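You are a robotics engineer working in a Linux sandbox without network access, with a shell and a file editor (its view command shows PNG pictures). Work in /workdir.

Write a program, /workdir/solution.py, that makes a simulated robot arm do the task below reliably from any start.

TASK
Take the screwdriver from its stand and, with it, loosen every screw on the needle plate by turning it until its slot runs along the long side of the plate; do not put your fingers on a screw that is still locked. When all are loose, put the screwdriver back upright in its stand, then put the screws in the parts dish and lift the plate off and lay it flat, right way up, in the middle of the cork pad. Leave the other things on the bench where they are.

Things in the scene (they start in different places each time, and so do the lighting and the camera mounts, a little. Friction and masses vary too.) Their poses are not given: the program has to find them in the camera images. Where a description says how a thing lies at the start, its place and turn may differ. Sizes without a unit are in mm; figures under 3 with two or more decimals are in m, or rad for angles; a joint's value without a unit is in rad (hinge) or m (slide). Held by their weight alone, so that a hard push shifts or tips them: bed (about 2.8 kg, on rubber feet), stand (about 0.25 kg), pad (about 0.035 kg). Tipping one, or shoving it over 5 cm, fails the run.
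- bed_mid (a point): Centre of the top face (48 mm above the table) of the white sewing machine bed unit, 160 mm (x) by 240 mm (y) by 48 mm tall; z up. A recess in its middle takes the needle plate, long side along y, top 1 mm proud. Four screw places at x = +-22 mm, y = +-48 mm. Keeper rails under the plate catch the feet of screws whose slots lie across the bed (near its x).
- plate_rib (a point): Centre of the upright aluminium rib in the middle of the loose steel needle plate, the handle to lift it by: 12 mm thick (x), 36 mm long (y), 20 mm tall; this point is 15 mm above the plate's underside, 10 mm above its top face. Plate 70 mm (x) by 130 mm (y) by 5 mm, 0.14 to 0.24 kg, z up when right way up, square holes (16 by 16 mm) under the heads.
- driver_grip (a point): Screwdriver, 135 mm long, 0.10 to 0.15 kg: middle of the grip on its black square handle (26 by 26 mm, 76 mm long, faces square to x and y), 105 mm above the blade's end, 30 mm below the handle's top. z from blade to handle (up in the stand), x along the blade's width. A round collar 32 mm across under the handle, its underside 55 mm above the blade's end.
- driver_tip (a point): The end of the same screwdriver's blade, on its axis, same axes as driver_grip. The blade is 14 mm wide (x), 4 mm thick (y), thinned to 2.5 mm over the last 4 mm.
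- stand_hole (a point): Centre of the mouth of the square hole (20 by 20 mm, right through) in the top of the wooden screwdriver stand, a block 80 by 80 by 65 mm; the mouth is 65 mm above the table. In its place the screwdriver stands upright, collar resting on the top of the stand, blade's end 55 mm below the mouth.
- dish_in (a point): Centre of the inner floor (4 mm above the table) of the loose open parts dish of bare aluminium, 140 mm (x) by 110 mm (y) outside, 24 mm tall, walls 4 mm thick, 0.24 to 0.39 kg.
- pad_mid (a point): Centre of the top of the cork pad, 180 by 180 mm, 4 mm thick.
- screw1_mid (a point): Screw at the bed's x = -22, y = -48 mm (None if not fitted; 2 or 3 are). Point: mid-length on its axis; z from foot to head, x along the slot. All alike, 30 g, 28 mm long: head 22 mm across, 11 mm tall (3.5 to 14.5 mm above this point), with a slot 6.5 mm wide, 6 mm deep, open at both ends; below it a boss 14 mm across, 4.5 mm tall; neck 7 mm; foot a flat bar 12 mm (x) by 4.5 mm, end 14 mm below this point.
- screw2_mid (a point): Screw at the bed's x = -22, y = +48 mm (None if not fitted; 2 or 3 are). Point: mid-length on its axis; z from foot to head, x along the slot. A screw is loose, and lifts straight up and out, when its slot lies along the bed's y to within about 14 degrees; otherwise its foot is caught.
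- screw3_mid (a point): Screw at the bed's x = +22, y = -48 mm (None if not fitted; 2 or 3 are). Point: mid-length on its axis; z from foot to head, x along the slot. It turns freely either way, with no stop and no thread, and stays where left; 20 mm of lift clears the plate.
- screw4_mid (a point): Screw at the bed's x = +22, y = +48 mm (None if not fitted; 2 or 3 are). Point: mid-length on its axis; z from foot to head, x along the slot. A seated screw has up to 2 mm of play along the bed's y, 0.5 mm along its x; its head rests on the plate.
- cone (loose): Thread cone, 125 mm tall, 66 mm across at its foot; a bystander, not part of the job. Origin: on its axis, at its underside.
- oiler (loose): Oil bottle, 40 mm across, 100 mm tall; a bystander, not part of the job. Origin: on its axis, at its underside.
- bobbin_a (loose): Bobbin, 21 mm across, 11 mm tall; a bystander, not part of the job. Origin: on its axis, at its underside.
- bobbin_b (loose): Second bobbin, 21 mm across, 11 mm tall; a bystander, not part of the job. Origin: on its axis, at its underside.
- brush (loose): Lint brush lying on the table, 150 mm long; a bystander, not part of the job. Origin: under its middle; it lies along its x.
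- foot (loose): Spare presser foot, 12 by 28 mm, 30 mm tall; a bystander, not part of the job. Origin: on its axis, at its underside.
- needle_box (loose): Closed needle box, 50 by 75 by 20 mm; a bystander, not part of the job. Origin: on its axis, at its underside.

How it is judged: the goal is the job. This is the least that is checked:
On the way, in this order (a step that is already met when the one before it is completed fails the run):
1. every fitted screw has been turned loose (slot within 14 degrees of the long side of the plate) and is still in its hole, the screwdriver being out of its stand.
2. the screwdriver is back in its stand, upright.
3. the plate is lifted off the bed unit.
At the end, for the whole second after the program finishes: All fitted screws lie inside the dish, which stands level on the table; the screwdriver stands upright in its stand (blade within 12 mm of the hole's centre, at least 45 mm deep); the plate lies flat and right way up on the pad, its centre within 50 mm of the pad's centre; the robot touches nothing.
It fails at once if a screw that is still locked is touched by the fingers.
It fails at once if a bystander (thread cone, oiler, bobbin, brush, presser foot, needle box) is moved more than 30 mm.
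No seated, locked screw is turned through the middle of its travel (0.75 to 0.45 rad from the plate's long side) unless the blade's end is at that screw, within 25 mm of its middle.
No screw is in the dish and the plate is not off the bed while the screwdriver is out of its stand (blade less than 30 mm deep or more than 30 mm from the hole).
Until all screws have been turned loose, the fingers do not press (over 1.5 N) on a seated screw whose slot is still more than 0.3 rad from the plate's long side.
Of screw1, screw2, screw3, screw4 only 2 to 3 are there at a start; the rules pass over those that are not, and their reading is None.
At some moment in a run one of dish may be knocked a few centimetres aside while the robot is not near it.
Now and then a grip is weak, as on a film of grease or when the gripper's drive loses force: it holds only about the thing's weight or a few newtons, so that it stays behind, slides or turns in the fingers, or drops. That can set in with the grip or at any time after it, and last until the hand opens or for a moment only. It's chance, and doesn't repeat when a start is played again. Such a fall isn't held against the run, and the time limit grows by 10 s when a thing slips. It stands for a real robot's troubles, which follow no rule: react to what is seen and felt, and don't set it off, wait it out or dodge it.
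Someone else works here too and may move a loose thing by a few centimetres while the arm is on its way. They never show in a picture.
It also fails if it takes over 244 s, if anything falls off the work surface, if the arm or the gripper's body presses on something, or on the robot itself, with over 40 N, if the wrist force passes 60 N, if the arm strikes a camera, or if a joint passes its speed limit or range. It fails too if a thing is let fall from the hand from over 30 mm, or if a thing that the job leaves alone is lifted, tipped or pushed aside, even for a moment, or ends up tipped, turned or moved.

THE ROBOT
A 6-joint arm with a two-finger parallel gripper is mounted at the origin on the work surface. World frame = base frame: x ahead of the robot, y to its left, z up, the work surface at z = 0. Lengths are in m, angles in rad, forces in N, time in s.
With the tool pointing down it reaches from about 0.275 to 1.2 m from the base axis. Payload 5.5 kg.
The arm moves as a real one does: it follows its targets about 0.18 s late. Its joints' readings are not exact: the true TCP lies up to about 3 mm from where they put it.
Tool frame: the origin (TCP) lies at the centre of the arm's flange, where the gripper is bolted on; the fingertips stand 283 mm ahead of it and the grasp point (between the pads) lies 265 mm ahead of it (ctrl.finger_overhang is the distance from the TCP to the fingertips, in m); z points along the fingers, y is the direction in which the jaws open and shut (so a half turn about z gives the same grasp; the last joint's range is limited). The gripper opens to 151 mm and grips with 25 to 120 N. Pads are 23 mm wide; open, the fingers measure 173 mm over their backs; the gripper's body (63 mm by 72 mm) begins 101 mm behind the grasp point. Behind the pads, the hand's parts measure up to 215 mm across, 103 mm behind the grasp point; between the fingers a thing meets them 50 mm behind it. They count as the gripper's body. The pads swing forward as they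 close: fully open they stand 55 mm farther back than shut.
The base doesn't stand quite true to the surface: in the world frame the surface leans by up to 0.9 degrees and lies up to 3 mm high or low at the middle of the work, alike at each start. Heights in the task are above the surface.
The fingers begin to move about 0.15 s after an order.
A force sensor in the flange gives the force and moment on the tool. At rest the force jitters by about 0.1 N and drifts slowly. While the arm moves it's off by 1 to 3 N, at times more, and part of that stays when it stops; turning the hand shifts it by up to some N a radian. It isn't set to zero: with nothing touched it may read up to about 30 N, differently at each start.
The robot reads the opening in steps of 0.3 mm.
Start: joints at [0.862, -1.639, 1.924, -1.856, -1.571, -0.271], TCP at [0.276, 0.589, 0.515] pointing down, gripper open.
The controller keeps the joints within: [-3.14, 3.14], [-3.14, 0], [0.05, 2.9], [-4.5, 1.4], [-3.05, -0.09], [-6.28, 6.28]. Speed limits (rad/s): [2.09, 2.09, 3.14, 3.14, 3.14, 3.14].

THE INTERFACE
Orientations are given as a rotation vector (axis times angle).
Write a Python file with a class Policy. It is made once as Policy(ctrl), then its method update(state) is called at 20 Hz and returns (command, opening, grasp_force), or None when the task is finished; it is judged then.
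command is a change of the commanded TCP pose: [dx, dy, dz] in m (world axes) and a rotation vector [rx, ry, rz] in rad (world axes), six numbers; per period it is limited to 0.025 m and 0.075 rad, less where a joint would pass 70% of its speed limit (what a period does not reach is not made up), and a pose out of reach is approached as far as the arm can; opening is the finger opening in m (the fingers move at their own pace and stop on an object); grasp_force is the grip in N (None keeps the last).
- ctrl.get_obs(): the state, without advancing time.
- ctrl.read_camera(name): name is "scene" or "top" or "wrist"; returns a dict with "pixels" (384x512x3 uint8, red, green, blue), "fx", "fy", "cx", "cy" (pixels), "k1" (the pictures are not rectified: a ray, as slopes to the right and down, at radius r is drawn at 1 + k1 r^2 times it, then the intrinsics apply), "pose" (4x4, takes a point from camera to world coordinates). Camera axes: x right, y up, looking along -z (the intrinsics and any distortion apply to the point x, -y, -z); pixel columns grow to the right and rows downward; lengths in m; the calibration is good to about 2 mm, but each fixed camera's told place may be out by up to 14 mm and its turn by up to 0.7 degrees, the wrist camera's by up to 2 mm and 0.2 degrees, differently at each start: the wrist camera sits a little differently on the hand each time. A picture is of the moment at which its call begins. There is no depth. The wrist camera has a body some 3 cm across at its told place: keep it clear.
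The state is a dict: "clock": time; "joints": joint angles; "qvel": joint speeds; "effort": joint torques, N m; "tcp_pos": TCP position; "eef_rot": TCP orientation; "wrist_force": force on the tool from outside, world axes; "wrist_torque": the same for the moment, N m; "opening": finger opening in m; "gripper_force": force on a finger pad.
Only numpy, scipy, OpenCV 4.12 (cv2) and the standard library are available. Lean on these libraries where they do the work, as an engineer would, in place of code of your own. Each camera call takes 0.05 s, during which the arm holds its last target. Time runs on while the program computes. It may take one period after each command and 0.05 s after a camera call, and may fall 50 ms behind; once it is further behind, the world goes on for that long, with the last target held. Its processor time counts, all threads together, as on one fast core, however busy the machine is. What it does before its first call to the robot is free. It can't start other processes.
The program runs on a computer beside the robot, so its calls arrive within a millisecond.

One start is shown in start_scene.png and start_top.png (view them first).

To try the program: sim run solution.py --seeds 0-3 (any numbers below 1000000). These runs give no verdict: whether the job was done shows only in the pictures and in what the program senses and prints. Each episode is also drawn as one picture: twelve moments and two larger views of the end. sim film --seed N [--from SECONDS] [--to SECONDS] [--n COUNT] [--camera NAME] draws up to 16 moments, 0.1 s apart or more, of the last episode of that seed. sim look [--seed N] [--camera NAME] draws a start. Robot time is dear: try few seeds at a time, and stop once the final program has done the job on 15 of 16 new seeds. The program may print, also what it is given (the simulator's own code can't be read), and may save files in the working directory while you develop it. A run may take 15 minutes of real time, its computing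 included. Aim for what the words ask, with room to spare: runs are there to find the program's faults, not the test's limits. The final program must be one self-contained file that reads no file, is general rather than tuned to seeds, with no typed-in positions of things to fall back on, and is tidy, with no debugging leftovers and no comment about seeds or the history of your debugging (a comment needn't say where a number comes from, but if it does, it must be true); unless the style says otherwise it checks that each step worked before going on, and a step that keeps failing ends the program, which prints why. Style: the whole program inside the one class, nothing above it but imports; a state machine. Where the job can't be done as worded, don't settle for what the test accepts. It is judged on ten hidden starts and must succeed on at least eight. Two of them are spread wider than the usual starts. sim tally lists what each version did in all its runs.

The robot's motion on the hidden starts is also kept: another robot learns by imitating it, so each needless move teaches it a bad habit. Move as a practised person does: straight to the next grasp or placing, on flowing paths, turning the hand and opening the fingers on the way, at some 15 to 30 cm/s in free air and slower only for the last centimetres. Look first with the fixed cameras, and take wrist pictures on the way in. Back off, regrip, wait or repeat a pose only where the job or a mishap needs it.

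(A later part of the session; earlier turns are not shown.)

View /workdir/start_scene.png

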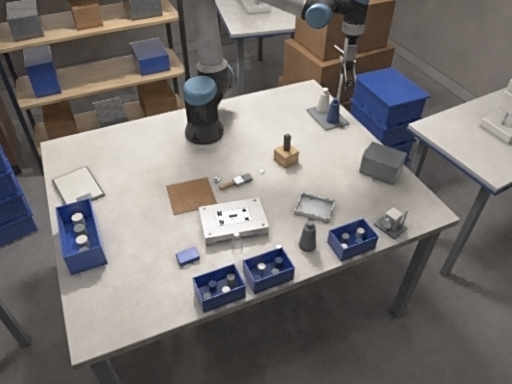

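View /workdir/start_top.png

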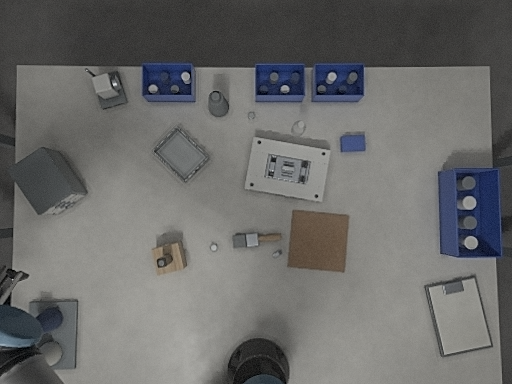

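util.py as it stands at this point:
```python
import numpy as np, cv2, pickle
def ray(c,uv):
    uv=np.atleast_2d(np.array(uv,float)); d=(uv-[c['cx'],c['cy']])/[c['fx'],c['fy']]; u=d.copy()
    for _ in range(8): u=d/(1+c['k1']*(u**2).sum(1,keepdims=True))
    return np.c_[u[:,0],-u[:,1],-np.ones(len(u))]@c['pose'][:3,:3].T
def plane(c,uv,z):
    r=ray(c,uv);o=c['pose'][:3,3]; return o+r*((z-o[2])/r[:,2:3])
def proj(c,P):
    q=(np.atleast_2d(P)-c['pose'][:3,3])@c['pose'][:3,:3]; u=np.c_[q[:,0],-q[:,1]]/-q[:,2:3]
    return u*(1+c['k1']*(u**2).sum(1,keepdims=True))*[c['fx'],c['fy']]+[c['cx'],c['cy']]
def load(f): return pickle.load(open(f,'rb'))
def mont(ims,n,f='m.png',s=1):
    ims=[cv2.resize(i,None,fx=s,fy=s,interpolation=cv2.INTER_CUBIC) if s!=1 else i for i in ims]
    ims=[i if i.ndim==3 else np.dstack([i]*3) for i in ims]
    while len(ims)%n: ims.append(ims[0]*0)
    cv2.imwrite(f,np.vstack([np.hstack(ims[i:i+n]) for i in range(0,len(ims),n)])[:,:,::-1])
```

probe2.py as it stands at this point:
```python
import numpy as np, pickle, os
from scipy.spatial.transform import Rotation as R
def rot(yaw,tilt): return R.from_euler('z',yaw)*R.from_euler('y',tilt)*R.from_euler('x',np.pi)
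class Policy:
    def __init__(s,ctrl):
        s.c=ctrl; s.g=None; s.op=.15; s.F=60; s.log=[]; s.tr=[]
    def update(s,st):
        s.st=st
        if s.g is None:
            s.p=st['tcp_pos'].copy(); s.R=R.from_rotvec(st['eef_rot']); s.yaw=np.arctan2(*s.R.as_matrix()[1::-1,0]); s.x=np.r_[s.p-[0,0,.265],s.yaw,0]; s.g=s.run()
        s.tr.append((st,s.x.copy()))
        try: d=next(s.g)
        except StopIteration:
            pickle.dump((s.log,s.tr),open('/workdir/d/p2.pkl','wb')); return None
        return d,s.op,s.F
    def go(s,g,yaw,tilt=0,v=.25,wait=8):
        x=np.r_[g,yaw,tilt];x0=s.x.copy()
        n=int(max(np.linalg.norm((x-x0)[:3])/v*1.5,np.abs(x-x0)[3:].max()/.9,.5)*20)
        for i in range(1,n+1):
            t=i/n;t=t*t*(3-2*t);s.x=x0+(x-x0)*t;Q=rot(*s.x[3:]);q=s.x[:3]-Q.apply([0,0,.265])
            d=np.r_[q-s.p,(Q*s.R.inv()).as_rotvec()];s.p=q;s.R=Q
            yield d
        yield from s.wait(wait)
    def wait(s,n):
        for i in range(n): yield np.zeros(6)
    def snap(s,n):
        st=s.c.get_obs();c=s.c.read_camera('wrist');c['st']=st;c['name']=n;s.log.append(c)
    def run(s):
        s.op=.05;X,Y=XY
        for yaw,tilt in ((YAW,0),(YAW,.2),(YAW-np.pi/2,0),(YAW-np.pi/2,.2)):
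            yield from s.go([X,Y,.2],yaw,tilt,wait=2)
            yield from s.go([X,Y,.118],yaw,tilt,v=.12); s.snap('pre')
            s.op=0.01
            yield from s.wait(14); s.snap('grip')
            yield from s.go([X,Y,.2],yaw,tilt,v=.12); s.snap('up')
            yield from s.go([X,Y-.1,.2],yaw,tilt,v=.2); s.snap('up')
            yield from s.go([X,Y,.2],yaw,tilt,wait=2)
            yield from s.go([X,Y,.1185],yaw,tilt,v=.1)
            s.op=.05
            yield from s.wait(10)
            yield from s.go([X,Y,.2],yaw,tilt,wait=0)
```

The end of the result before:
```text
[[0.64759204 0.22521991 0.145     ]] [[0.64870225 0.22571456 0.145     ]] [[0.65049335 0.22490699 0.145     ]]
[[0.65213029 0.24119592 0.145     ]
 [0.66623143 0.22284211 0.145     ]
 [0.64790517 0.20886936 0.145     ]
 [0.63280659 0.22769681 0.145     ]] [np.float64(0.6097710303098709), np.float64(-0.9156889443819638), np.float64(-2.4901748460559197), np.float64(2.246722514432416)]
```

```bash
cd /workdir; sed -i 's/^class Policy/XY=(.6495,.2255);YAW=.665\nclass Policy/' probe2.py; sim run probe2.py --seeds 0; python3 -c "
from util import *
L,tr=load('d/p2.pkl');mont([c['pixels'][110:290,170:340] for c in L],4,s=2.5)
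for c in L: st=c['st'];print(c['name'],st['opening'],st['gripper_force'],st['wrist_force'].round(1))"
```

View /workdir/m.png

```text
seed 0: stopped at 9.51 s: the force at the wrist passed 60 N (9.51 s)
  peaks (forces smoothed over 0.04 s; joint_speed as a share of its limit): {'wrist_N': 68.2, 'joint_speed': 0.19}
seed 0 drawn, picture: /workdir/pics/film_4_0.png
1 run
Traceback (most recent call last):
  File "<string>", line 3, in <module>
    L,tr=load('d/p2.pkl');mont([c['pixels'][110:290,170:340] for c in L],4,s=2.5)
         ~~~~^^^^^^^^^^^^
  File "/workdir/util.py", line 11, in load
    def load(f): return pickle.load(open(f,'rb'))
                                    ~~~~^^^^^^^^
FileNotFoundError: [Errno 2] No such file or directory: 'd/p2.pkl'
```

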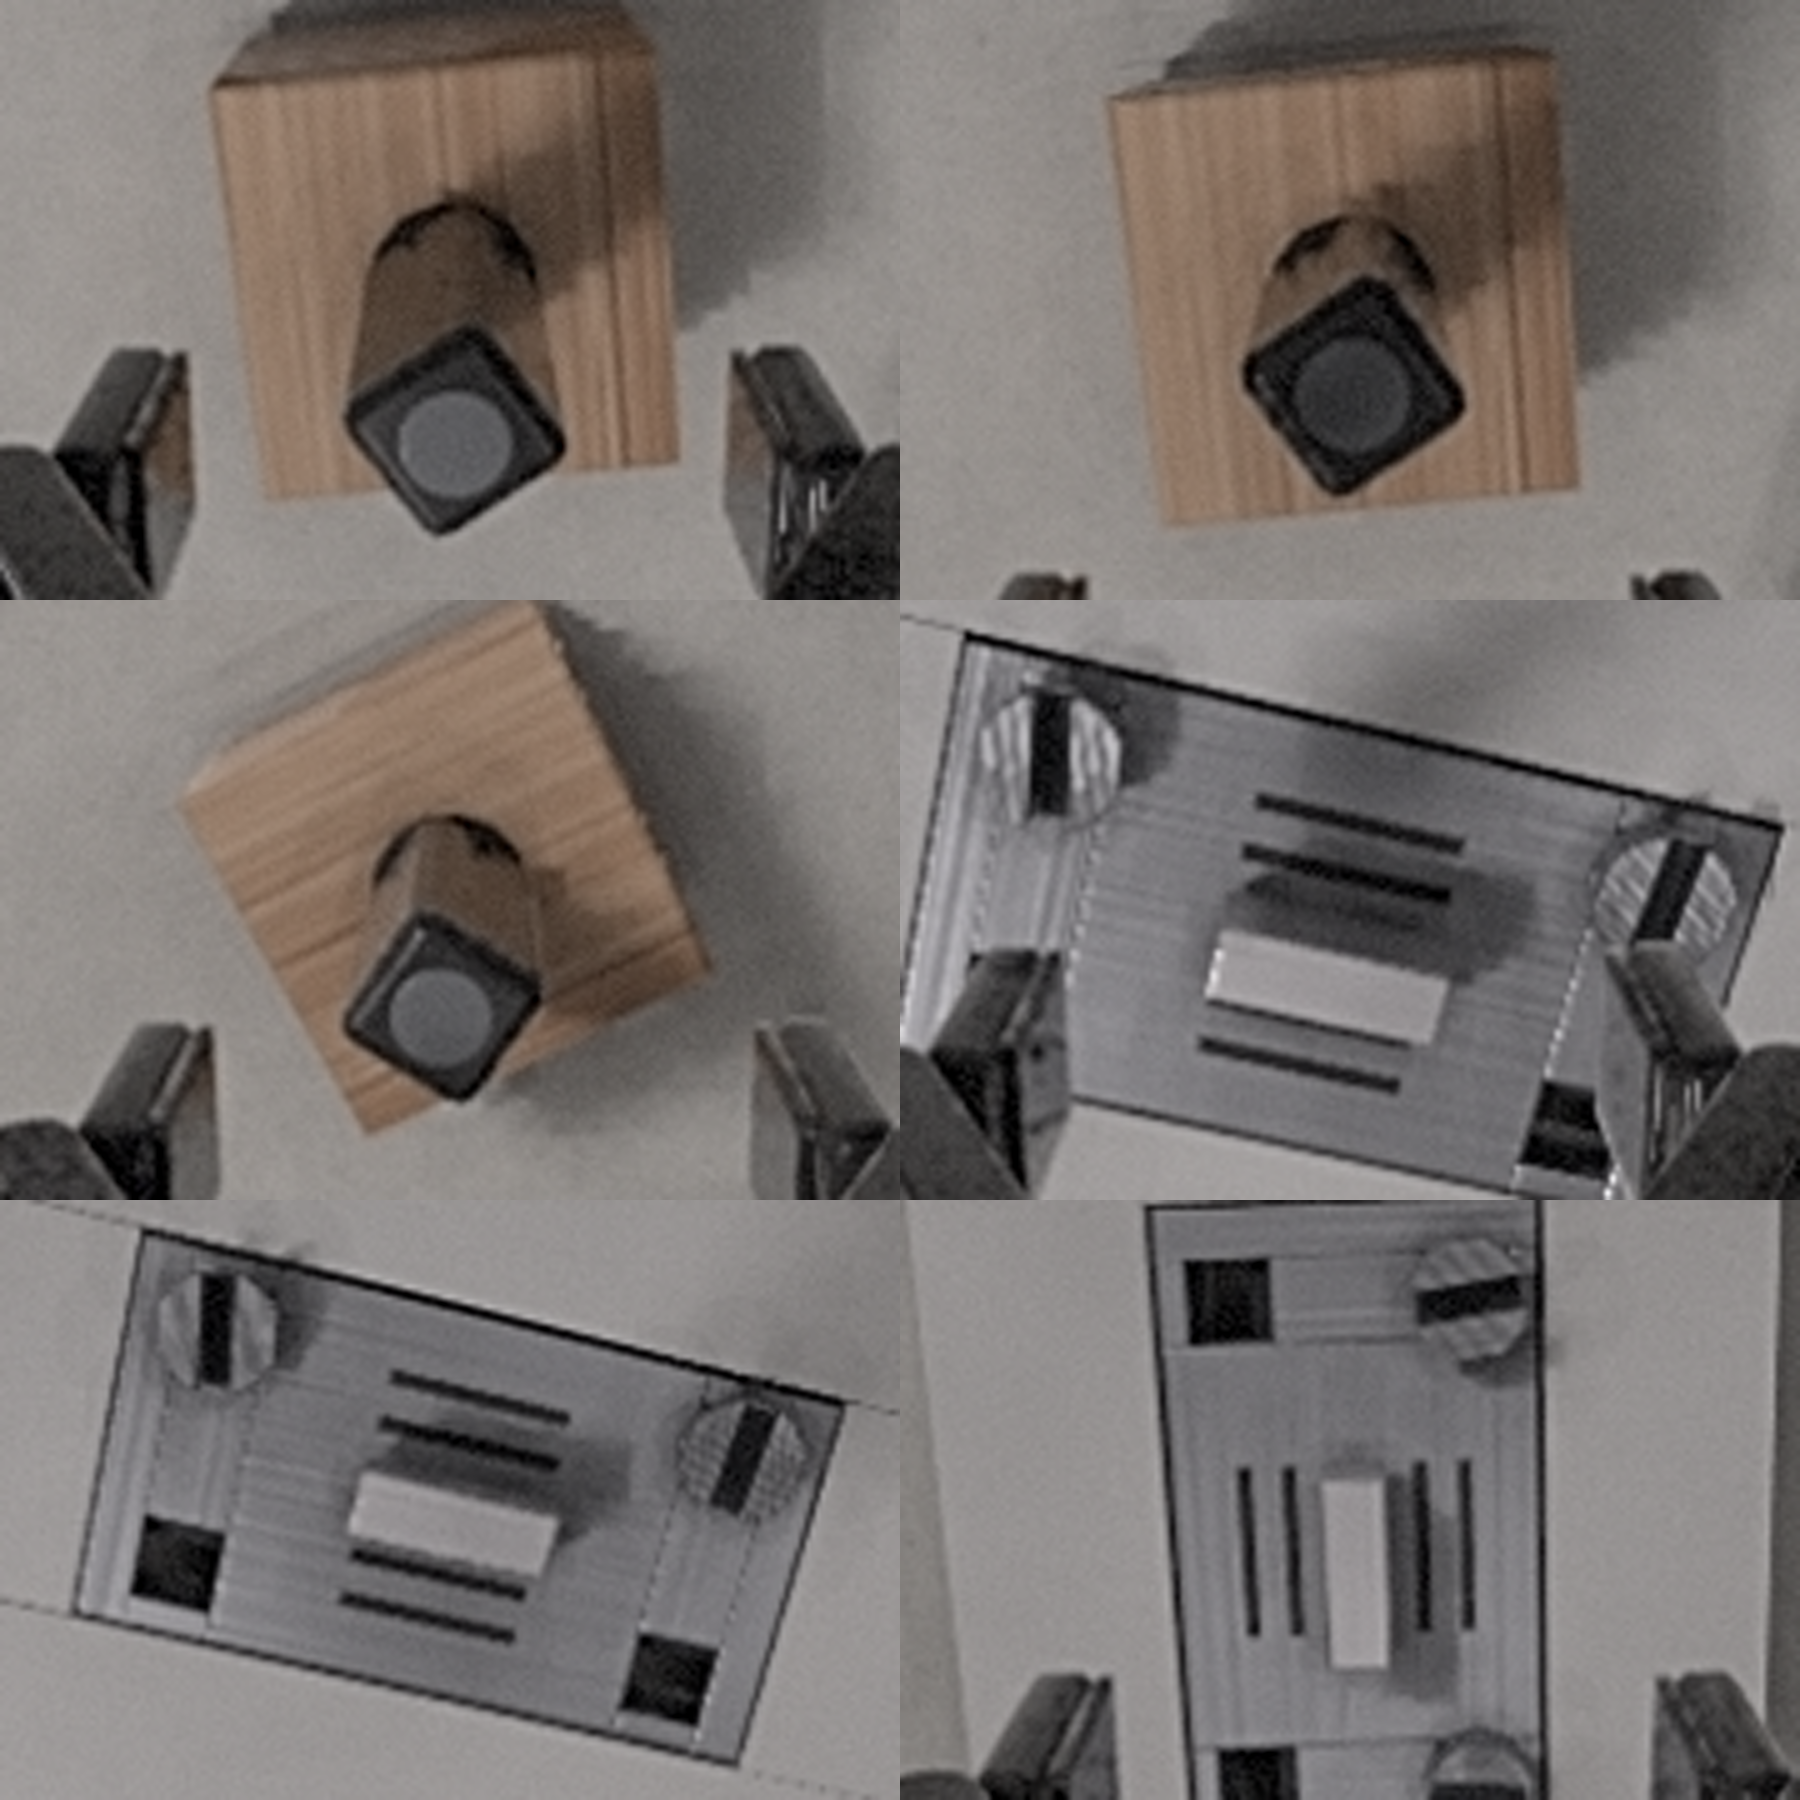

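```bash
cd /workdir; sim film --seed 0 --from 4 --to 9.5 --n 12 --camera wrist
```

```text
picture: /workdir/pics/part_0_0.png
```

View /workdir/pics/part_0_0.png

View /workdir/pics/film_4_0.png

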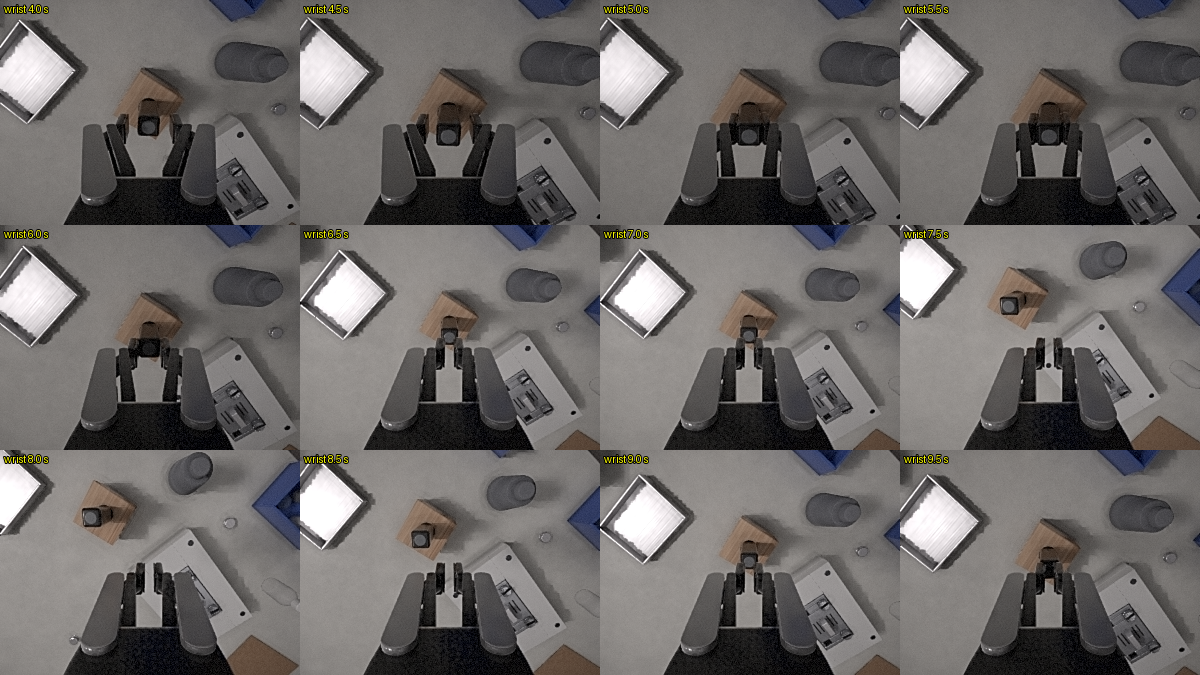

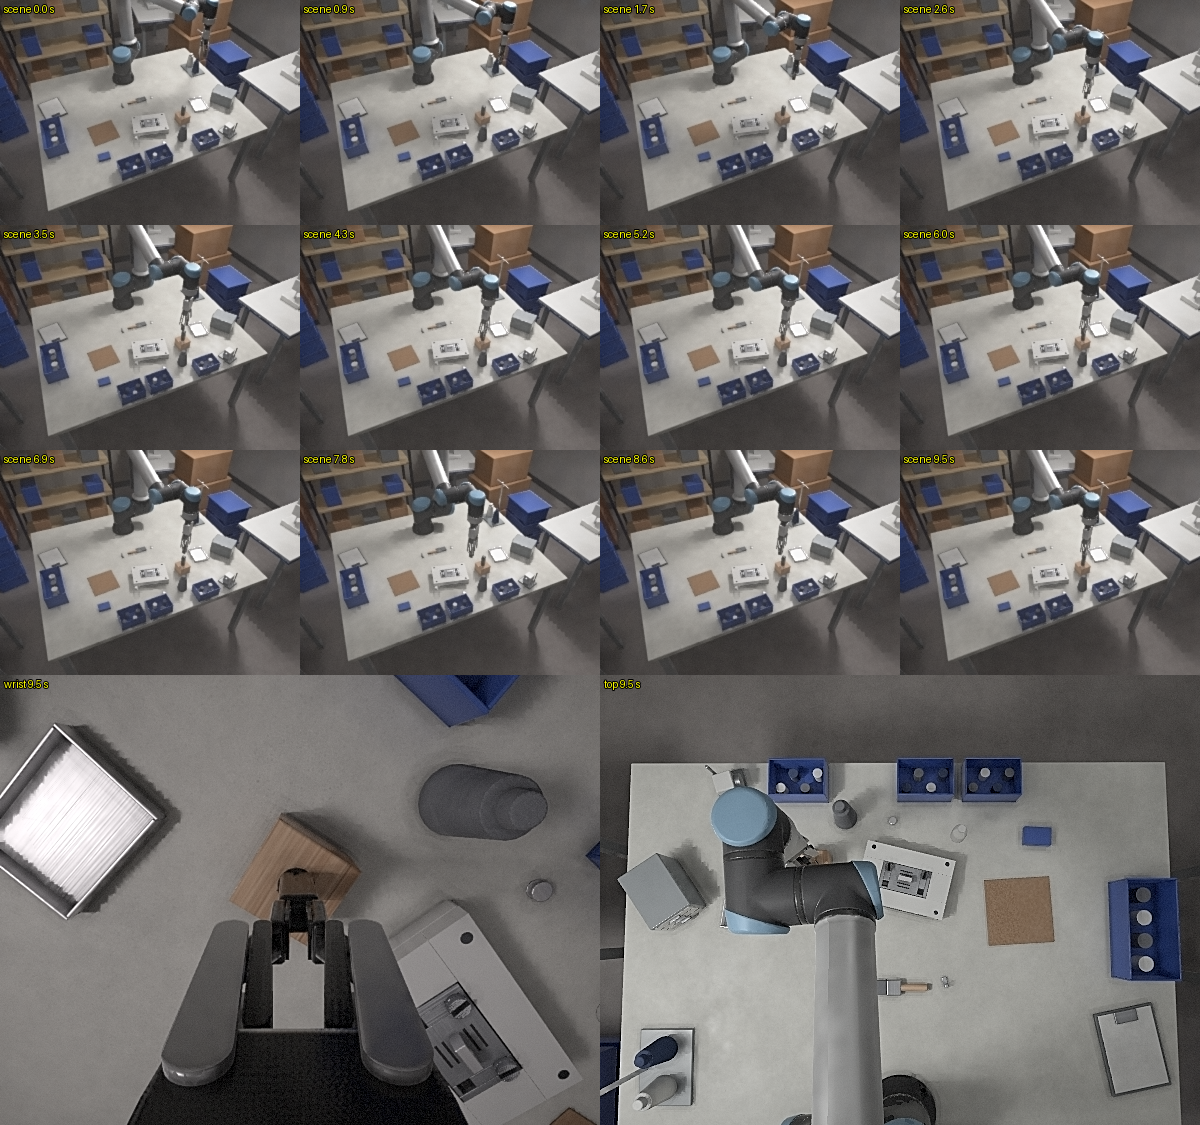

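```bash
cd /workdir; python3 - <<'E'
s=open('probe2.py').read()
s=s.replace("""            yield from s.go([X,Y-.1""","""            pickle.dump((s.log,s.tr),open('/workdir/d/p2.pkl','wb'))
            if s.st['opening']<.02:
                print('lost');s.op=.05;yield from s.wait(10);continue
            yield from s.go([X,Y-.1""")
open('probe2.py','w').write(s)
E
sim run probe2.py --seeds 0; python3 -c "
from util import *
L,tr=load('d/p2.pkl');mont([c['pixels'][110:290,170:340] for c in L],4,s=2.5)
for c in L: st=c['st'];print(c['name'],st['opening'],st['gripper_force'],st['wrist_force'].round(1))"
```

View /workdir/m.png

```text
seed 0: ran (40.1 s)
  peaks (forces smoothed over 0.04 s; joint_speed as a share of its limit): {'wrist_N': 8.06, 'joint_speed': 0.42}
seed 0 drawn, picture: /workdir/pics/film_5_0.png
1 run
pre 0.04998 0.0 [ 10.6  10.1 -20. ]
grip 0.024402 60.37280559539795 [ 10.9  10.3 -16.1]
up 0.024402 59.77565109729767 [ 10.3  10.4 -21.3]
up 0.024402 59.78124439716339 [ 10.6  10.4 -21.1]
pre 0.04998 0.0 [ 10.1   9.6 -21.5]
grip 0.024402 60.43922781944275 [ 10.6  10.1 -17.7]
up 0.024402 59.792237877845764 [ 10.    9.3 -23.7]
up 0.024402 59.80008780956268 [  9.9  10.5 -23.2]
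pre 0.04998 0.0 [ 12.4  -4.3 -19.6]
grip 0.024402 60.68913459777832 [ 12.2  -4.5 -15.7]
up 0.024402 59.96002793312073 [ 12.5  -4.1 -21.3]
up 0.024402 59.95881915092468 [ 12.3  -4.1 -21.3]
pre 0.04998 0.0 [ 12.4  -4.1 -21.5]
grip 0.024402 60.26400446891785 [ 12.1  -4.7 -18.1]
up 0.024402 59.798258543014526 [ 12.1  -4.3 -23.1]
up 0.024402 59.80355143547058 [ 12.   -4.1 -23. ]
```

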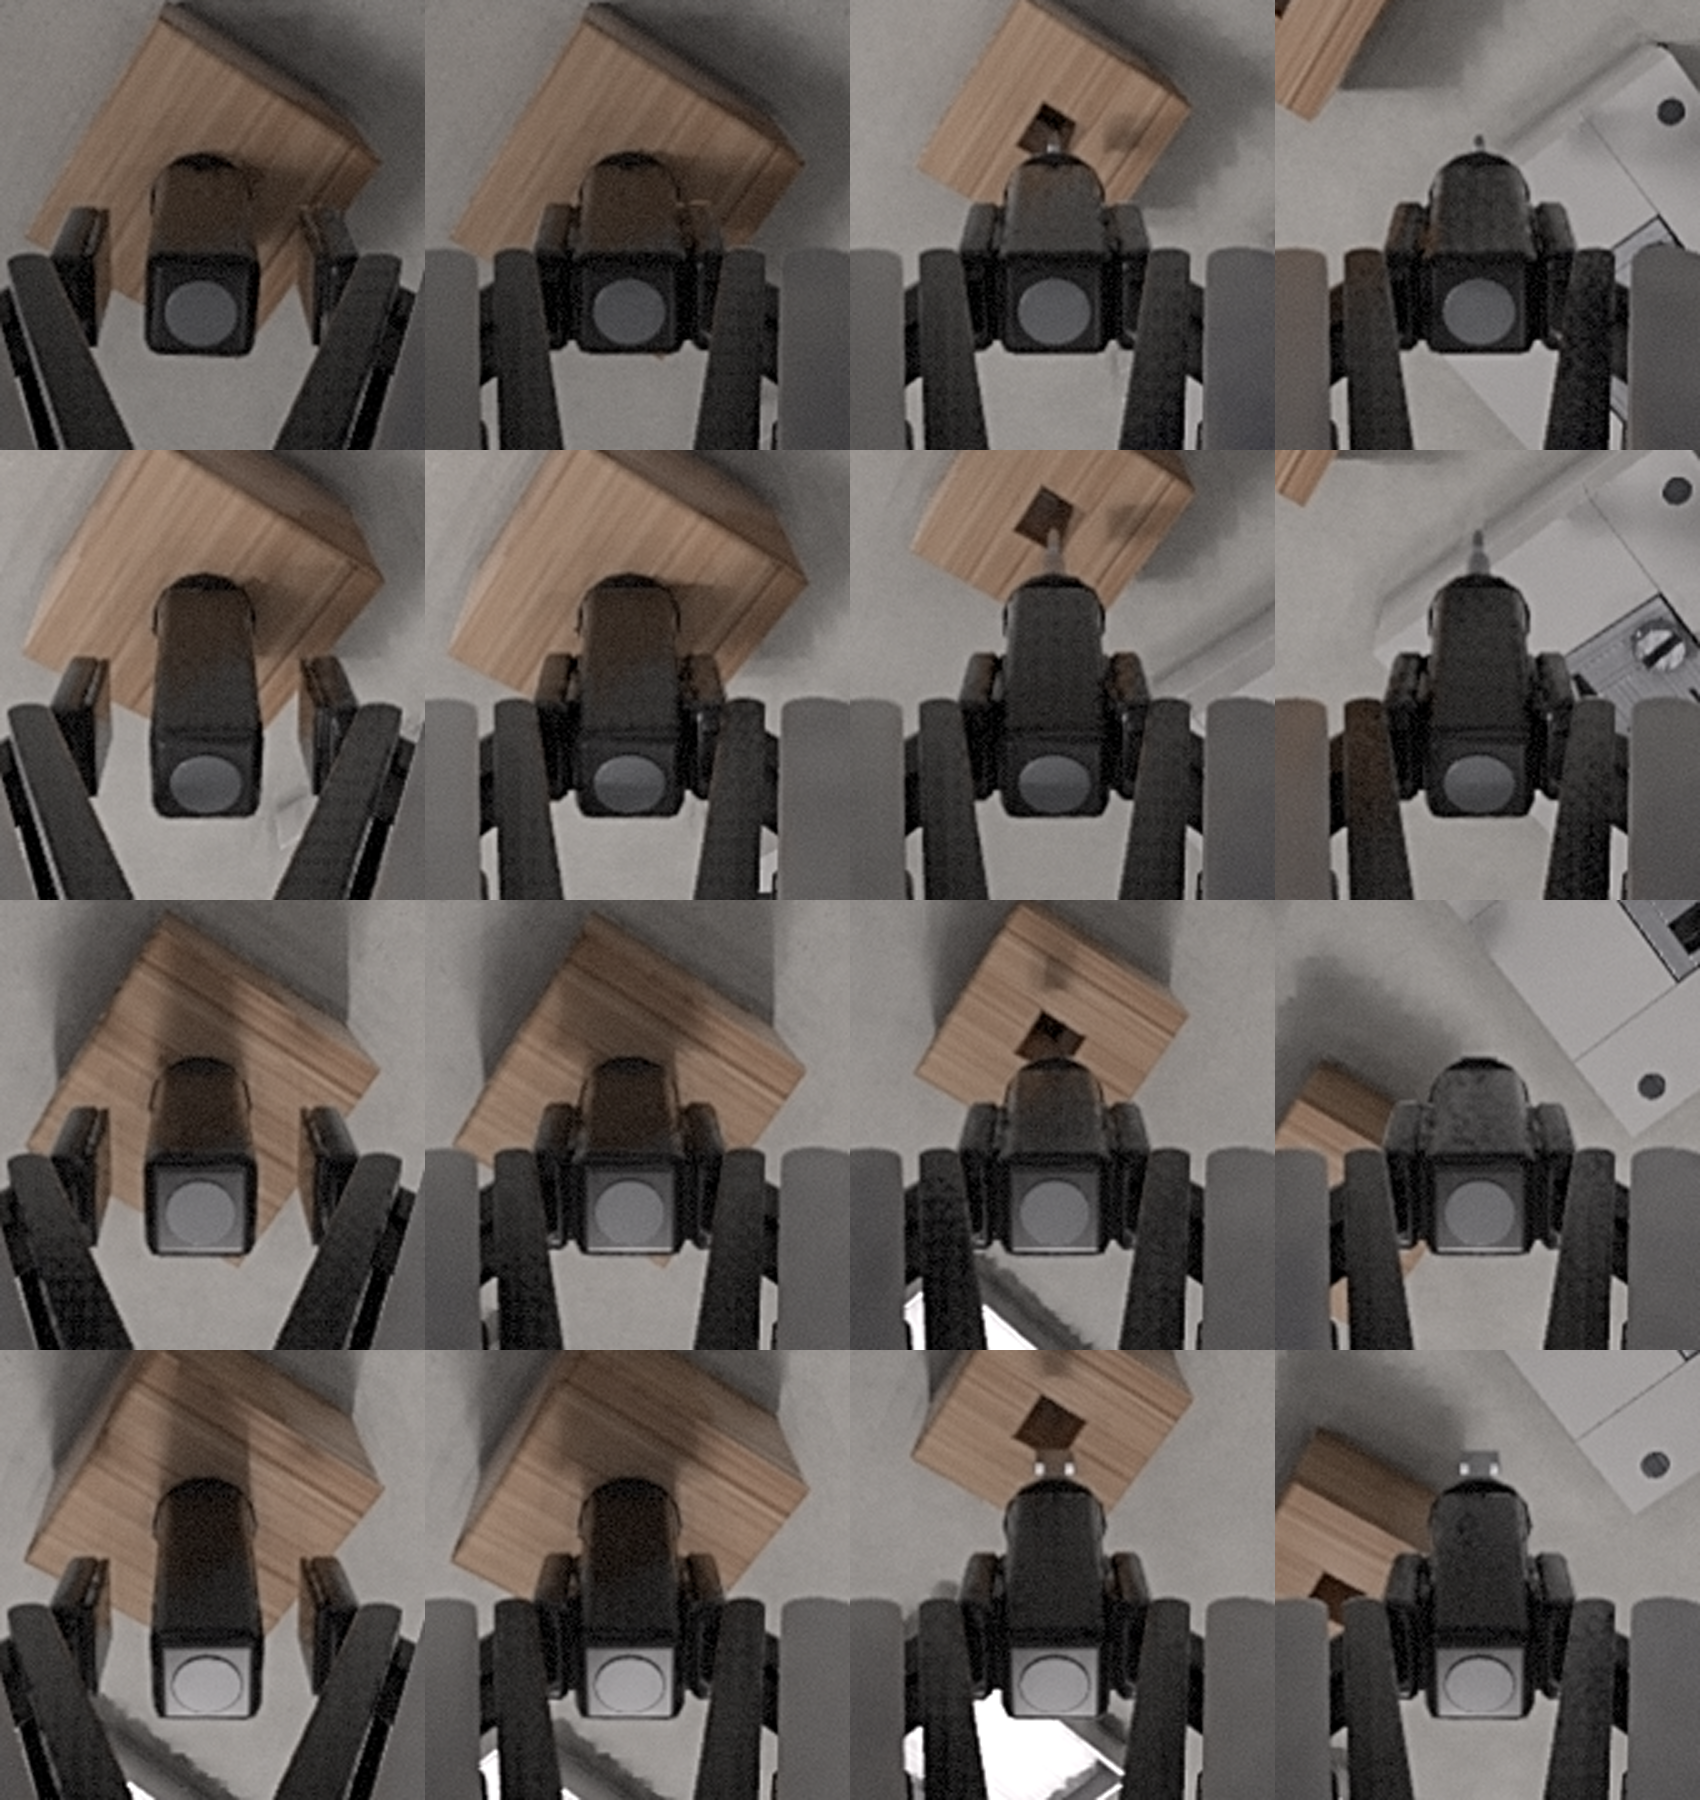

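```bash
cd /workdir; cat > t1.py <<'E'
from util import *
from scipy.optimize import least_squares
from scipy.spatial.transform import Rotation as R
L,tr=load('d/p1.pkl')
def ortho(c,x,y,yaw,z,hx,hy,res):
    gx,gy=np.meshgrid(np.arange(-hx,hx+res/2,res),np.arange(-hy,hy+res/2,res),indexing='ij')
    P=np.stack([x+np.cos(yaw)*gx-np.sin(yaw)*gy,y+np.sin(yaw)*gx+np.cos(yaw)*gy,gx*0+z],-1)
    uv=proj(c,P.reshape(-1,3)).reshape(*gx.shape,2).astype(np.float32)
    return cv2.remap(c['pixels'],uv,None,cv2.INTER_CUBIC)
dots={0:{0:(384,111),2:(486,243),3:(350,212)},5:{0:(172,80),1:(355,126),3:(152,197)},6:{0:(157,80),1:(374,134)},7:{0:(139,81),1:(394,143)},8:{0:(156,31),1:(374,87),3:(134,174)},9:{0:(316,57),3:(167,63)},4:{0:(391,79),3:(373,207)},2:{0:(419,119)}}
obs=[]
for i,d in dots.items():
    g=cv2.cvtColor(L[i]['pixels'],cv2.COLOR_RGB2GRAY).astype(float)
    for k,(u,v) in d.items():
        w=g[v-11:v+12,u-11:u+12];m=np.median(w);t=(m+np.percentile(w,8))/2;W=np.clip((t-w)/10+.5,0,1)
        yy,xx=np.mgrid[-11:12,-11:12];W*=np.hypot(xx,yy)<10
        obs.append((i,k,u+(W*xx).sum()/W.sum(),v+(W*yy).sum()/W.sum()))
obs=[o for o in obs if not(o[0]==0 and o[1]==3)]
sg=np.array([(1,1),(1,-1),(-1,-1),(-1,1)])
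def f(p):
    r=[]
    for i,k,u,v in obs:
        c=dict(L[i]);T=np.eye(4);T[:3,:3]=R.from_rotvec(p[11:14]).as_matrix();T[:3,3]=p[8:11];c['pose']=c['pose']@T
        P=R.from_rotvec([p[4],p[5],0]).apply(R.from_euler('z',p[3]).apply([*(sg[k]*p[6:8]),0]))+p[:3]
        r+=list(proj(c,P)[0]-(u,v))
    return np.r_[r,p[8:11]/.002*.2,p[11:]/.003*.2,p[4:6]/.01*.2]
s=least_squares(f,[.622,-.015,.048,-.25,0,0,.066,.1,0,0,0,0,0,0],x_scale=.01);np.set_printoptions(precision=4,suppress=True);print(s.x,s.fun.round(2))
x,y,z,yaw=s.x[:4]
mont([ortho(L[i],x,y,yaw,z+.001,.09,.13,.0003) for i in (7,8,9,5)],2)
E
python3 t1.py
```

View /workdir/m.png

```text
[ 0.6179 -0.0157  0.0368 -0.2364  0.0393  0.06    0.0674  0.1054 -0.0002
  0.0024  0.001   0.0043  0.0026 -0.0058] [-6.13 -0.87  1.69  0.04 -0.27  0.6   1.07 -0.17 -1.39  0.68  0.17  0.24
  0.01 -1.31  1.12 -0.27 -1.1  -2.57  0.19  2.59 -0.03  1.42 -1.45  0.72
 -1.08 -0.19  1.03  0.06 18.68  2.78 -4.23 -1.47 -9.39 -2.16 -0.02  0.24
  0.1   0.29  0.17 -0.38  0.79  1.2 ]
```

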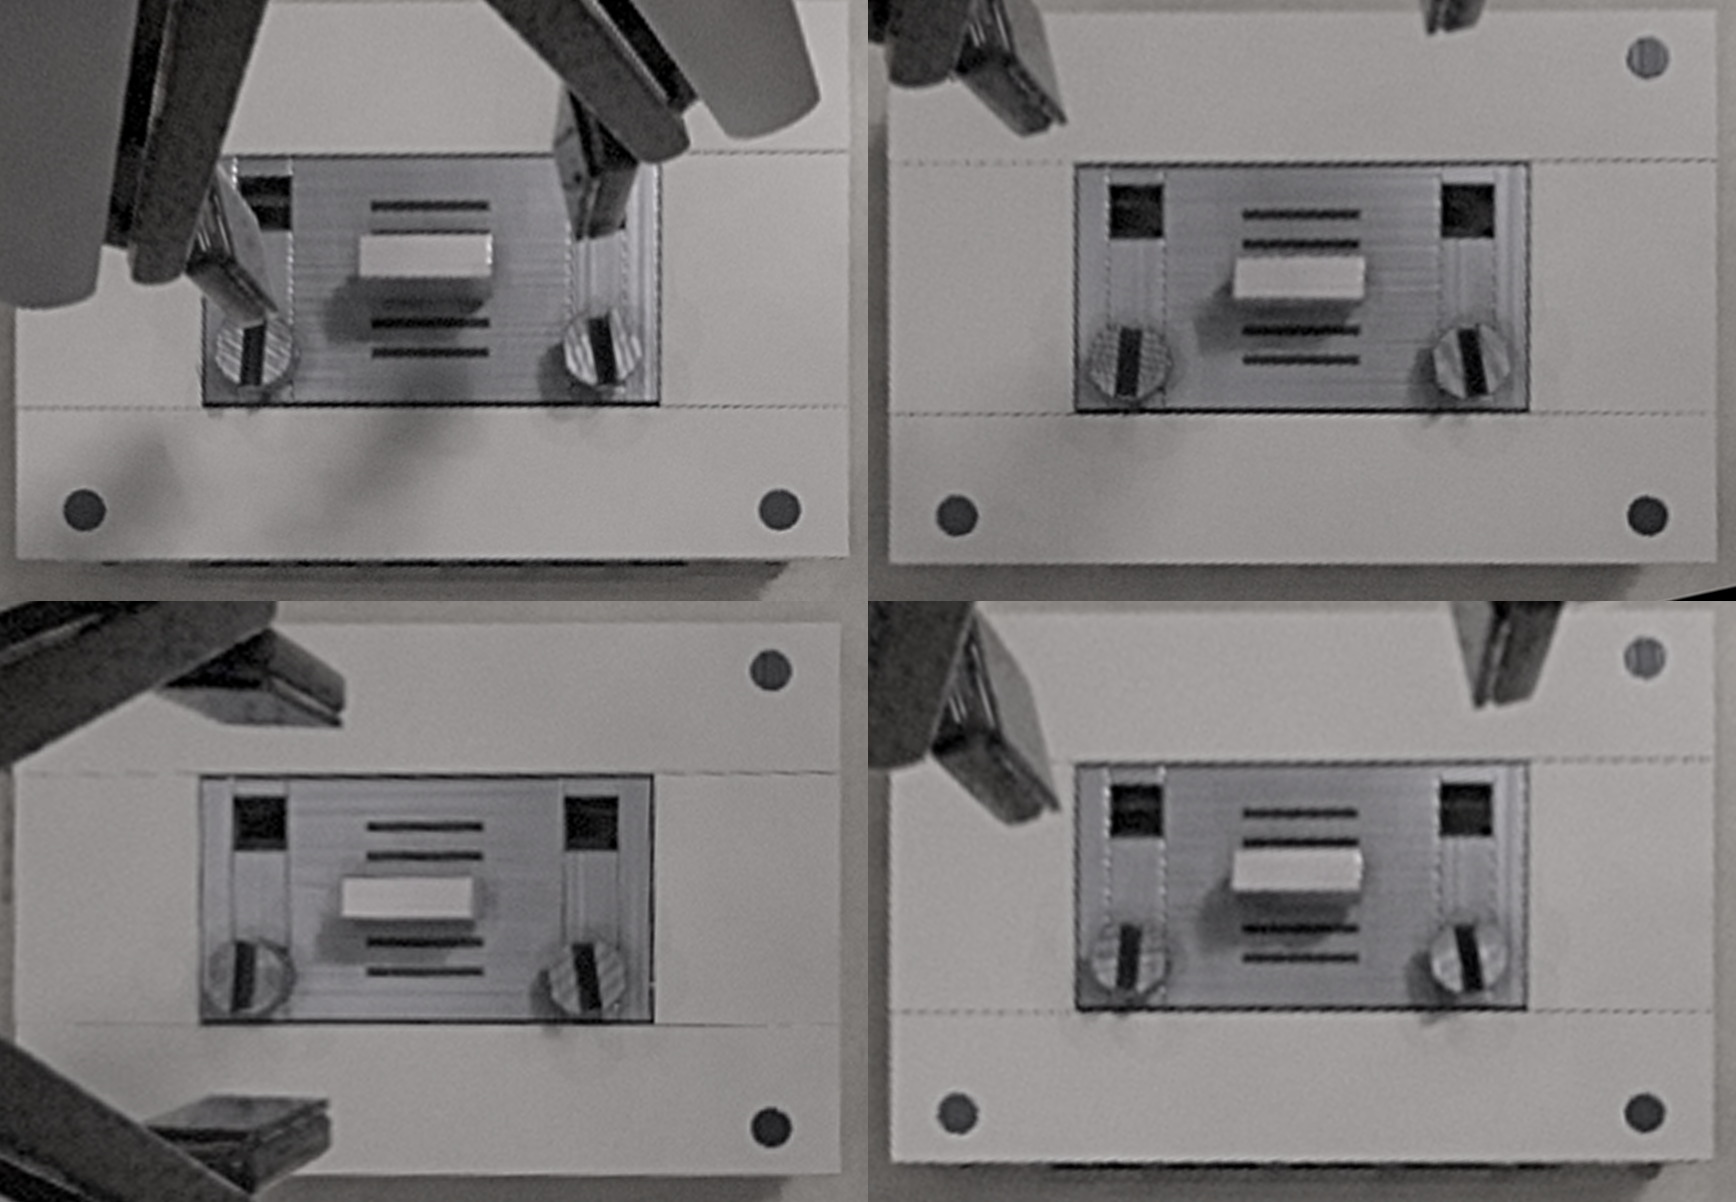

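```bash
cd /workdir; sed -i 's/0:(391,79)/0:(419,79)/' t1.py; cat >> t1.py <<'E'
T=np.eye(4);T[:3,:3]=R.from_rotvec(s.x[11:14]).as_matrix();T[:3,3]=s.x[8:11]
for i in (8,9,6):
  c=dict(L[i]);c['pose']=c['pose']@T
  o=ortho(c,x,y,yaw,z+.001,.09,.13,.0001).mean(2)
  def mins(p,off): 
    from scipy.signal import find_peaks
    k,pr=find_peaks(-p,prominence=25,width=3); return [(round((a+b)/20-off,2),round((b-a)/10,1)) for a,b in zip(pr['left_ips'],pr['right_ips'])]
  print(mins(o[:,1200:1400].mean(1),90)); print(mins(o[850:950].mean(0),130)); print(mins(o[1105:1115].mean(0),130));print(mins(o[660:700].mean(0),130))
E
python3 t1.py
```

```text
[ 0.6168 -0.014   0.0476 -0.2379  0.0109  0.0015  0.0665  0.1007 -0.0015
  0.0025  0.0008 -0.0039 -0.0009 -0.0022] [ 0.25  0.12  0.15  0.25 -0.07 -0.08  0.12 -0.04 -0.18  0.11 -0.06  0.
 -0.16 -0.25  0.15  0.02 -0.08 -0.31  0.01  0.12  0.13  0.19 -0.07  0.22
  0.21  0.08 -0.23 -0.06  0.21  0.36 -0.23 -0.88 -0.14  0.19 -0.15  0.25
  0.08 -0.26 -0.06 -0.15  0.22  0.03]
[(np.float64(-35.39), np.float64(1.6)), (np.float64(-21.05), np.float64(2.6)), (np.float64(-12.0), np.float64(4.3)), (np.float64(9.49), np.float64(10.1)), (np.float64(21.19), np.float64(2.4)), (np.float64(35.92), np.float64(1.7))]
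[(np.float64(-65.14), np.float64(1.4)), (np.float64(-23.31), np.float64(8.5)), (np.float64(21.39), np.float64(6.0)), (np.float64(66.01), np.float64(1.4))]
[(np.float64(-123.44), np.float64(6.5)), (np.float64(-65.03), np.float64(1.5)), (np.float64(-61.18), np.float64(1.5)), (np.float64(-49.97), np.float64(6.8)), (np.float64(0.09), np.float64(33.6)), (np.float64(36.36), np.float64(5.0)), (np.float64(49.71), np.float64(6.2)), (np.float64(61.4), np.float64(2.0)), (np.float64(65.97), np.float64(1.3))]
[(np.float64(-122.68), np.float64(4.6)), (np.float64(-65.06), np.float64(1.6)), (np.float64(-47.74), np.float64(15.5)), (np.float64(0.19), np.float64(34.5)), (np.float64(48.57), np.float64(15.5)), (np.float64(66.19), np.float64(1.6))]
[(np.float64(-35.58), np.float64(1.7)), (np.float64(-21.11), np.float64(3.0)), (np.float64(-12.52), np.float64(2.6)), (np.float64(10.2), np.float64(8.9)), (np.float64(21.12), np.float64(2.1)), (np.float64(35.54), np.float64(1.5))]
[(np.float64(-121.85), np.float64(3.3)), (np.float64(-65.06), np.float64(2.1)), (np.float64(-26.38), np.float64(4.3)), (np.float64(40.51), np.float64(2.0)), (np.float64(65.91), np.float64(1.8))]
[(np.float64(-52.54), np.float64(6.7)), (np.float64(-39.49), np.float64(3.8)), (np.float64(0.13), np.float64(33.7)), (np.float64(34.87), np.float64(3.0)), (np.float64(46.87), np.float64(6.7)), (np.float64(53.4), np.float64(2.9)), (np.float64(59.04), np.float64(2.3)), (np.float64(65.84), np.float64(1.2))]
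[(np.float64(-121.56), np.float64(3.5)), (np.float64(-64.8), np.float64(2.4)), (np.float64(-47.92), np.float64(15.5)), (np.float64(0.3), np.float64(33.5)), (np.float64(48.49), np.float64(15.5)), (np.float64(65.99), np.float64(1.5))]
[(np.float64(-35.51), np.float64(1.6)), (np.float64(-21.29), np.float64(2.6)), (np.float64(-13.34), np.float64(2.6)), (np.float64(9.08), np.float64(16.8)), (np.float64(20.98), np.float64(2.2)), (np.float64(35.8), np.float64(1.5)), (np.float64(82.03), np.float64(1.7))]
[(np.float64(-122.77), np.float64(4.6)), (np.float64(-65.0), np.float64(2.4)), (np.float64(-14.38), np.float64(50.3)), (np.float64(20.01), np.float64(5.1)), (np.float64(66.1), np.float64(1.7))]
[(np.float64(-122.2), np.float64(3.5)), (np.float64(-65.14), np.float64(1.6)), (np.float64(-58.6), np.float64(1.4)), (np.float64(-50.6), np.float64(6.3)), (np.float64(-37.7), np.float64(4.2)), (np.float64(0.06), np.float64(33.8)), (np.float64(36.16), np.float64(4.7)), (np.float64(42.22), np.float64(2.7)), (np.float64(49.56), np.float64(5.6)), (np.float64(61.36), np.float64(1.3)), (np.float64(65.27), np.float64(2.9))]
[(np.float64(-87.26), np.float64(37.6)), (np.float64(-73.11), np.float64(2.5)), (np.float64(-47.73), np.float64(15.6)), (np.float64(-0.17), np.float64(34.2)), (np.float64(48.53), np.float64(15.4)), (np.float64(61.3), np.float64(2.6)), (np.float64(66.33), np.float64(1.6))]
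```

```bash
cd /workdir; for s in $(seq 40 119); do f=$(sim look --seed $s --camera top | awk '{print $2}'); mv $f looks/top_$s.png; done
cat > t2.py <<'E'
from util import *
import time
cv2.setNumThreads(1)
c0=load('d/start0.pkl')['top']
def feat(name,rgb,res):
    rgb=rgb.astype(np.float32);g=np.log(rgb.mean(2)+10)
    if name in('pad','stand'):
        w=(rgb[...,0]-rgb[...,2])/(rgb[...,0]+rgb[...,2]+20)
        return np.clip((w-.06)/.1,0,1)*2-1
    if name=='bed':
        k=int(.016/res)|1
        return np.clip(cv2.morphologyEx(g,cv2.MORPH_BLACKHAT,np.ones((k,k)))/.4,0,1)
    if name=='dish':
        k=int(.008/res)|1
        e=cv2.morphologyEx(g,cv2.MORPH_GRADIENT,np.ones((k,k)))
        col=np.abs(rgb[...,0]-rgb[...,2])/(rgb[...,0]+rgb[...,2]+20)
        return np.clip(e/.3,0,1)*(cv2.dilate(col,np.ones((k,k)))<.15)
def kern(name,yaw,res):
    r={'pad':.15,'stand':.08,'bed':.145,'dish':.11}[name];n=int(r/res);a=np.arange(-n,n+1)*res
    X,Y=np.meshgrid(a,a,indexing='ij');x=np.abs(X*np.cos(yaw)+Y*np.sin(yaw));y=np.abs(Y*np.cos(yaw)-X*np.sin(yaw))
    box=lambda hx,hy:np.maximum(x-hx,y-hy)
    if name=='pad': d=box(.09,.09);parts=[(d<0,.25),((d>0)&(d<.015),-.25),((d<0)&(d>-.015),.0)]
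    if name=='stand': d=box(.04,.04);parts=[((d<0)&(d>-.02),.25),((d>0)&(d<.02),-.25)]
    if name=='bed':
        dot=np.hypot(x-.066,y-.1);d=box(.0355,.0655)
        parts=[(dot<.005,.5),(np.abs(d)<res*.7,.5),((dot>.009)&(d>.006)&(box(.076,.116)<0),-1)]
    if name=='dish':
        d=box(.068,.053);parts=[(np.abs(d)<.003,1),((d>.009)&(d<.018),-.5),(d<-.014,-.5)]
    return sum(m*w/m.sum() for m,w in parts).astype(np.float32)
res=.003
out=[];rows=[]
for s in range(120):
    c=dict(c0);c['pixels']=cv2.imread(f'looks/top_{s}.png')[:,:,::-1].copy();vis=c['pixels'].copy();row=[]
    t=time.time()
    for name,z,per,st in(('bed',.048,np.pi,.06),('stand',.065,np.pi/2,.15),('pad',.004,np.pi/2,.1),('dish',.024,np.pi,.1)):
        xs=np.arange(.15,1.,res);ys=np.arange(-.7,.7,res);X,Y=np.meshgrid(xs,ys,indexing='ij')
        uv=proj(c,np.c_[X.ravel(),Y.ravel(),X.ravel()*0+z]).reshape(*X.shape,2).astype(np.float32)
        F=feat(name,cv2.remap(c['pixels'],uv,None,cv2.INTER_LINEAR),res).astype(np.float32)
        yaws=np.arange(-per/2,per/2,st)
        S=np.array([cv2.filter2D(F,-1,kern(name,a,res),borderType=cv2.BORDER_CONSTANT) for a in yaws])
        k,i,j=np.unravel_index(S.argmax(),S.shape);M=S.max(0);M[np.hypot(X-xs[i],Y-ys[j])<.07]=-1
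        row+=[xs[i],ys[j],yaws[k],S[k,i,j],M.max()]
        h={'bed':(.08,.12),'stand':(.04,.04),'pad':(.09,.09),'dish':(.07,.055)}[name];a=yaws[k]
        P=np.array([(xs[i]+sx*h[0]*np.cos(a)-sy*h[1]*np.sin(a),ys[j]+sx*h[0]*np.sin(a)+sy*h[1]*np.cos(a),z) for sx,sy in((1,1),(1,-1),(-1,-1),(-1,1))])
        cv2.polylines(vis,[proj(c,P).round().astype(np.int32)],True,(255,0,0))
    rows.append(row);out.append(vis[70:330,60:460])
print(time.time()-t)
A=np.array(rows).reshape(-1,4,5);np.set_printoptions(precision=3,suppress=True)
print(A.min(0),A.max(0),(A[...,3]-A[...,4]).min(0),sep='\n')
w=np.argsort(A[:,3,3]-A[:,3,4])[:8];w2=np.argsort(A[:,0,3]-A[:,0,4])[:4];w3=np.argsort(A[:,1,3]-A[:,1,4])[:4];print(w,w2,w3,A[w,3])
mont([out[i] for i in [*w,*w2,*w3]],4)
E
python3 t2.py
```

View /workdir/m.png

```text
0.6983587741851807
[[ 0.441 -0.145 -0.251  0.387  0.228]
 [ 0.309 -0.439 -0.335  0.166  0.135]
 [ 0.342 -0.457 -0.285  0.238  0.096]
 [ 0.336  0.161 -1.571  0.484  0.367]]
[[ 0.705  0.128  0.229  0.722  0.352]
 [ 0.702  0.41   0.265  0.408  0.259]
 [ 0.651 -0.172  0.315  0.474  0.183]
 [ 0.699  0.425  1.529  0.767  0.559]]
[0.104 0.    0.142 0.033]
[ 69  95  53   8 107 119 109  73] [ 55  40  31 111] [94 69 13 35] [[ 0.489  0.311 -0.771  0.533  0.5  ]
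 [ 0.516  0.371 -1.471  0.484  0.446]
 [ 0.573  0.419  0.429  0.523  0.482]
 [ 0.375  0.296 -0.771  0.612  0.559]
 [ 0.693  0.224  1.229  0.611  0.545]
 [ 0.633  0.302  1.529  0.534  0.467]
 [ 0.417  0.401 -0.871  0.572  0.504]
 [ 0.618  0.353  0.829  0.614  0.538]]
```

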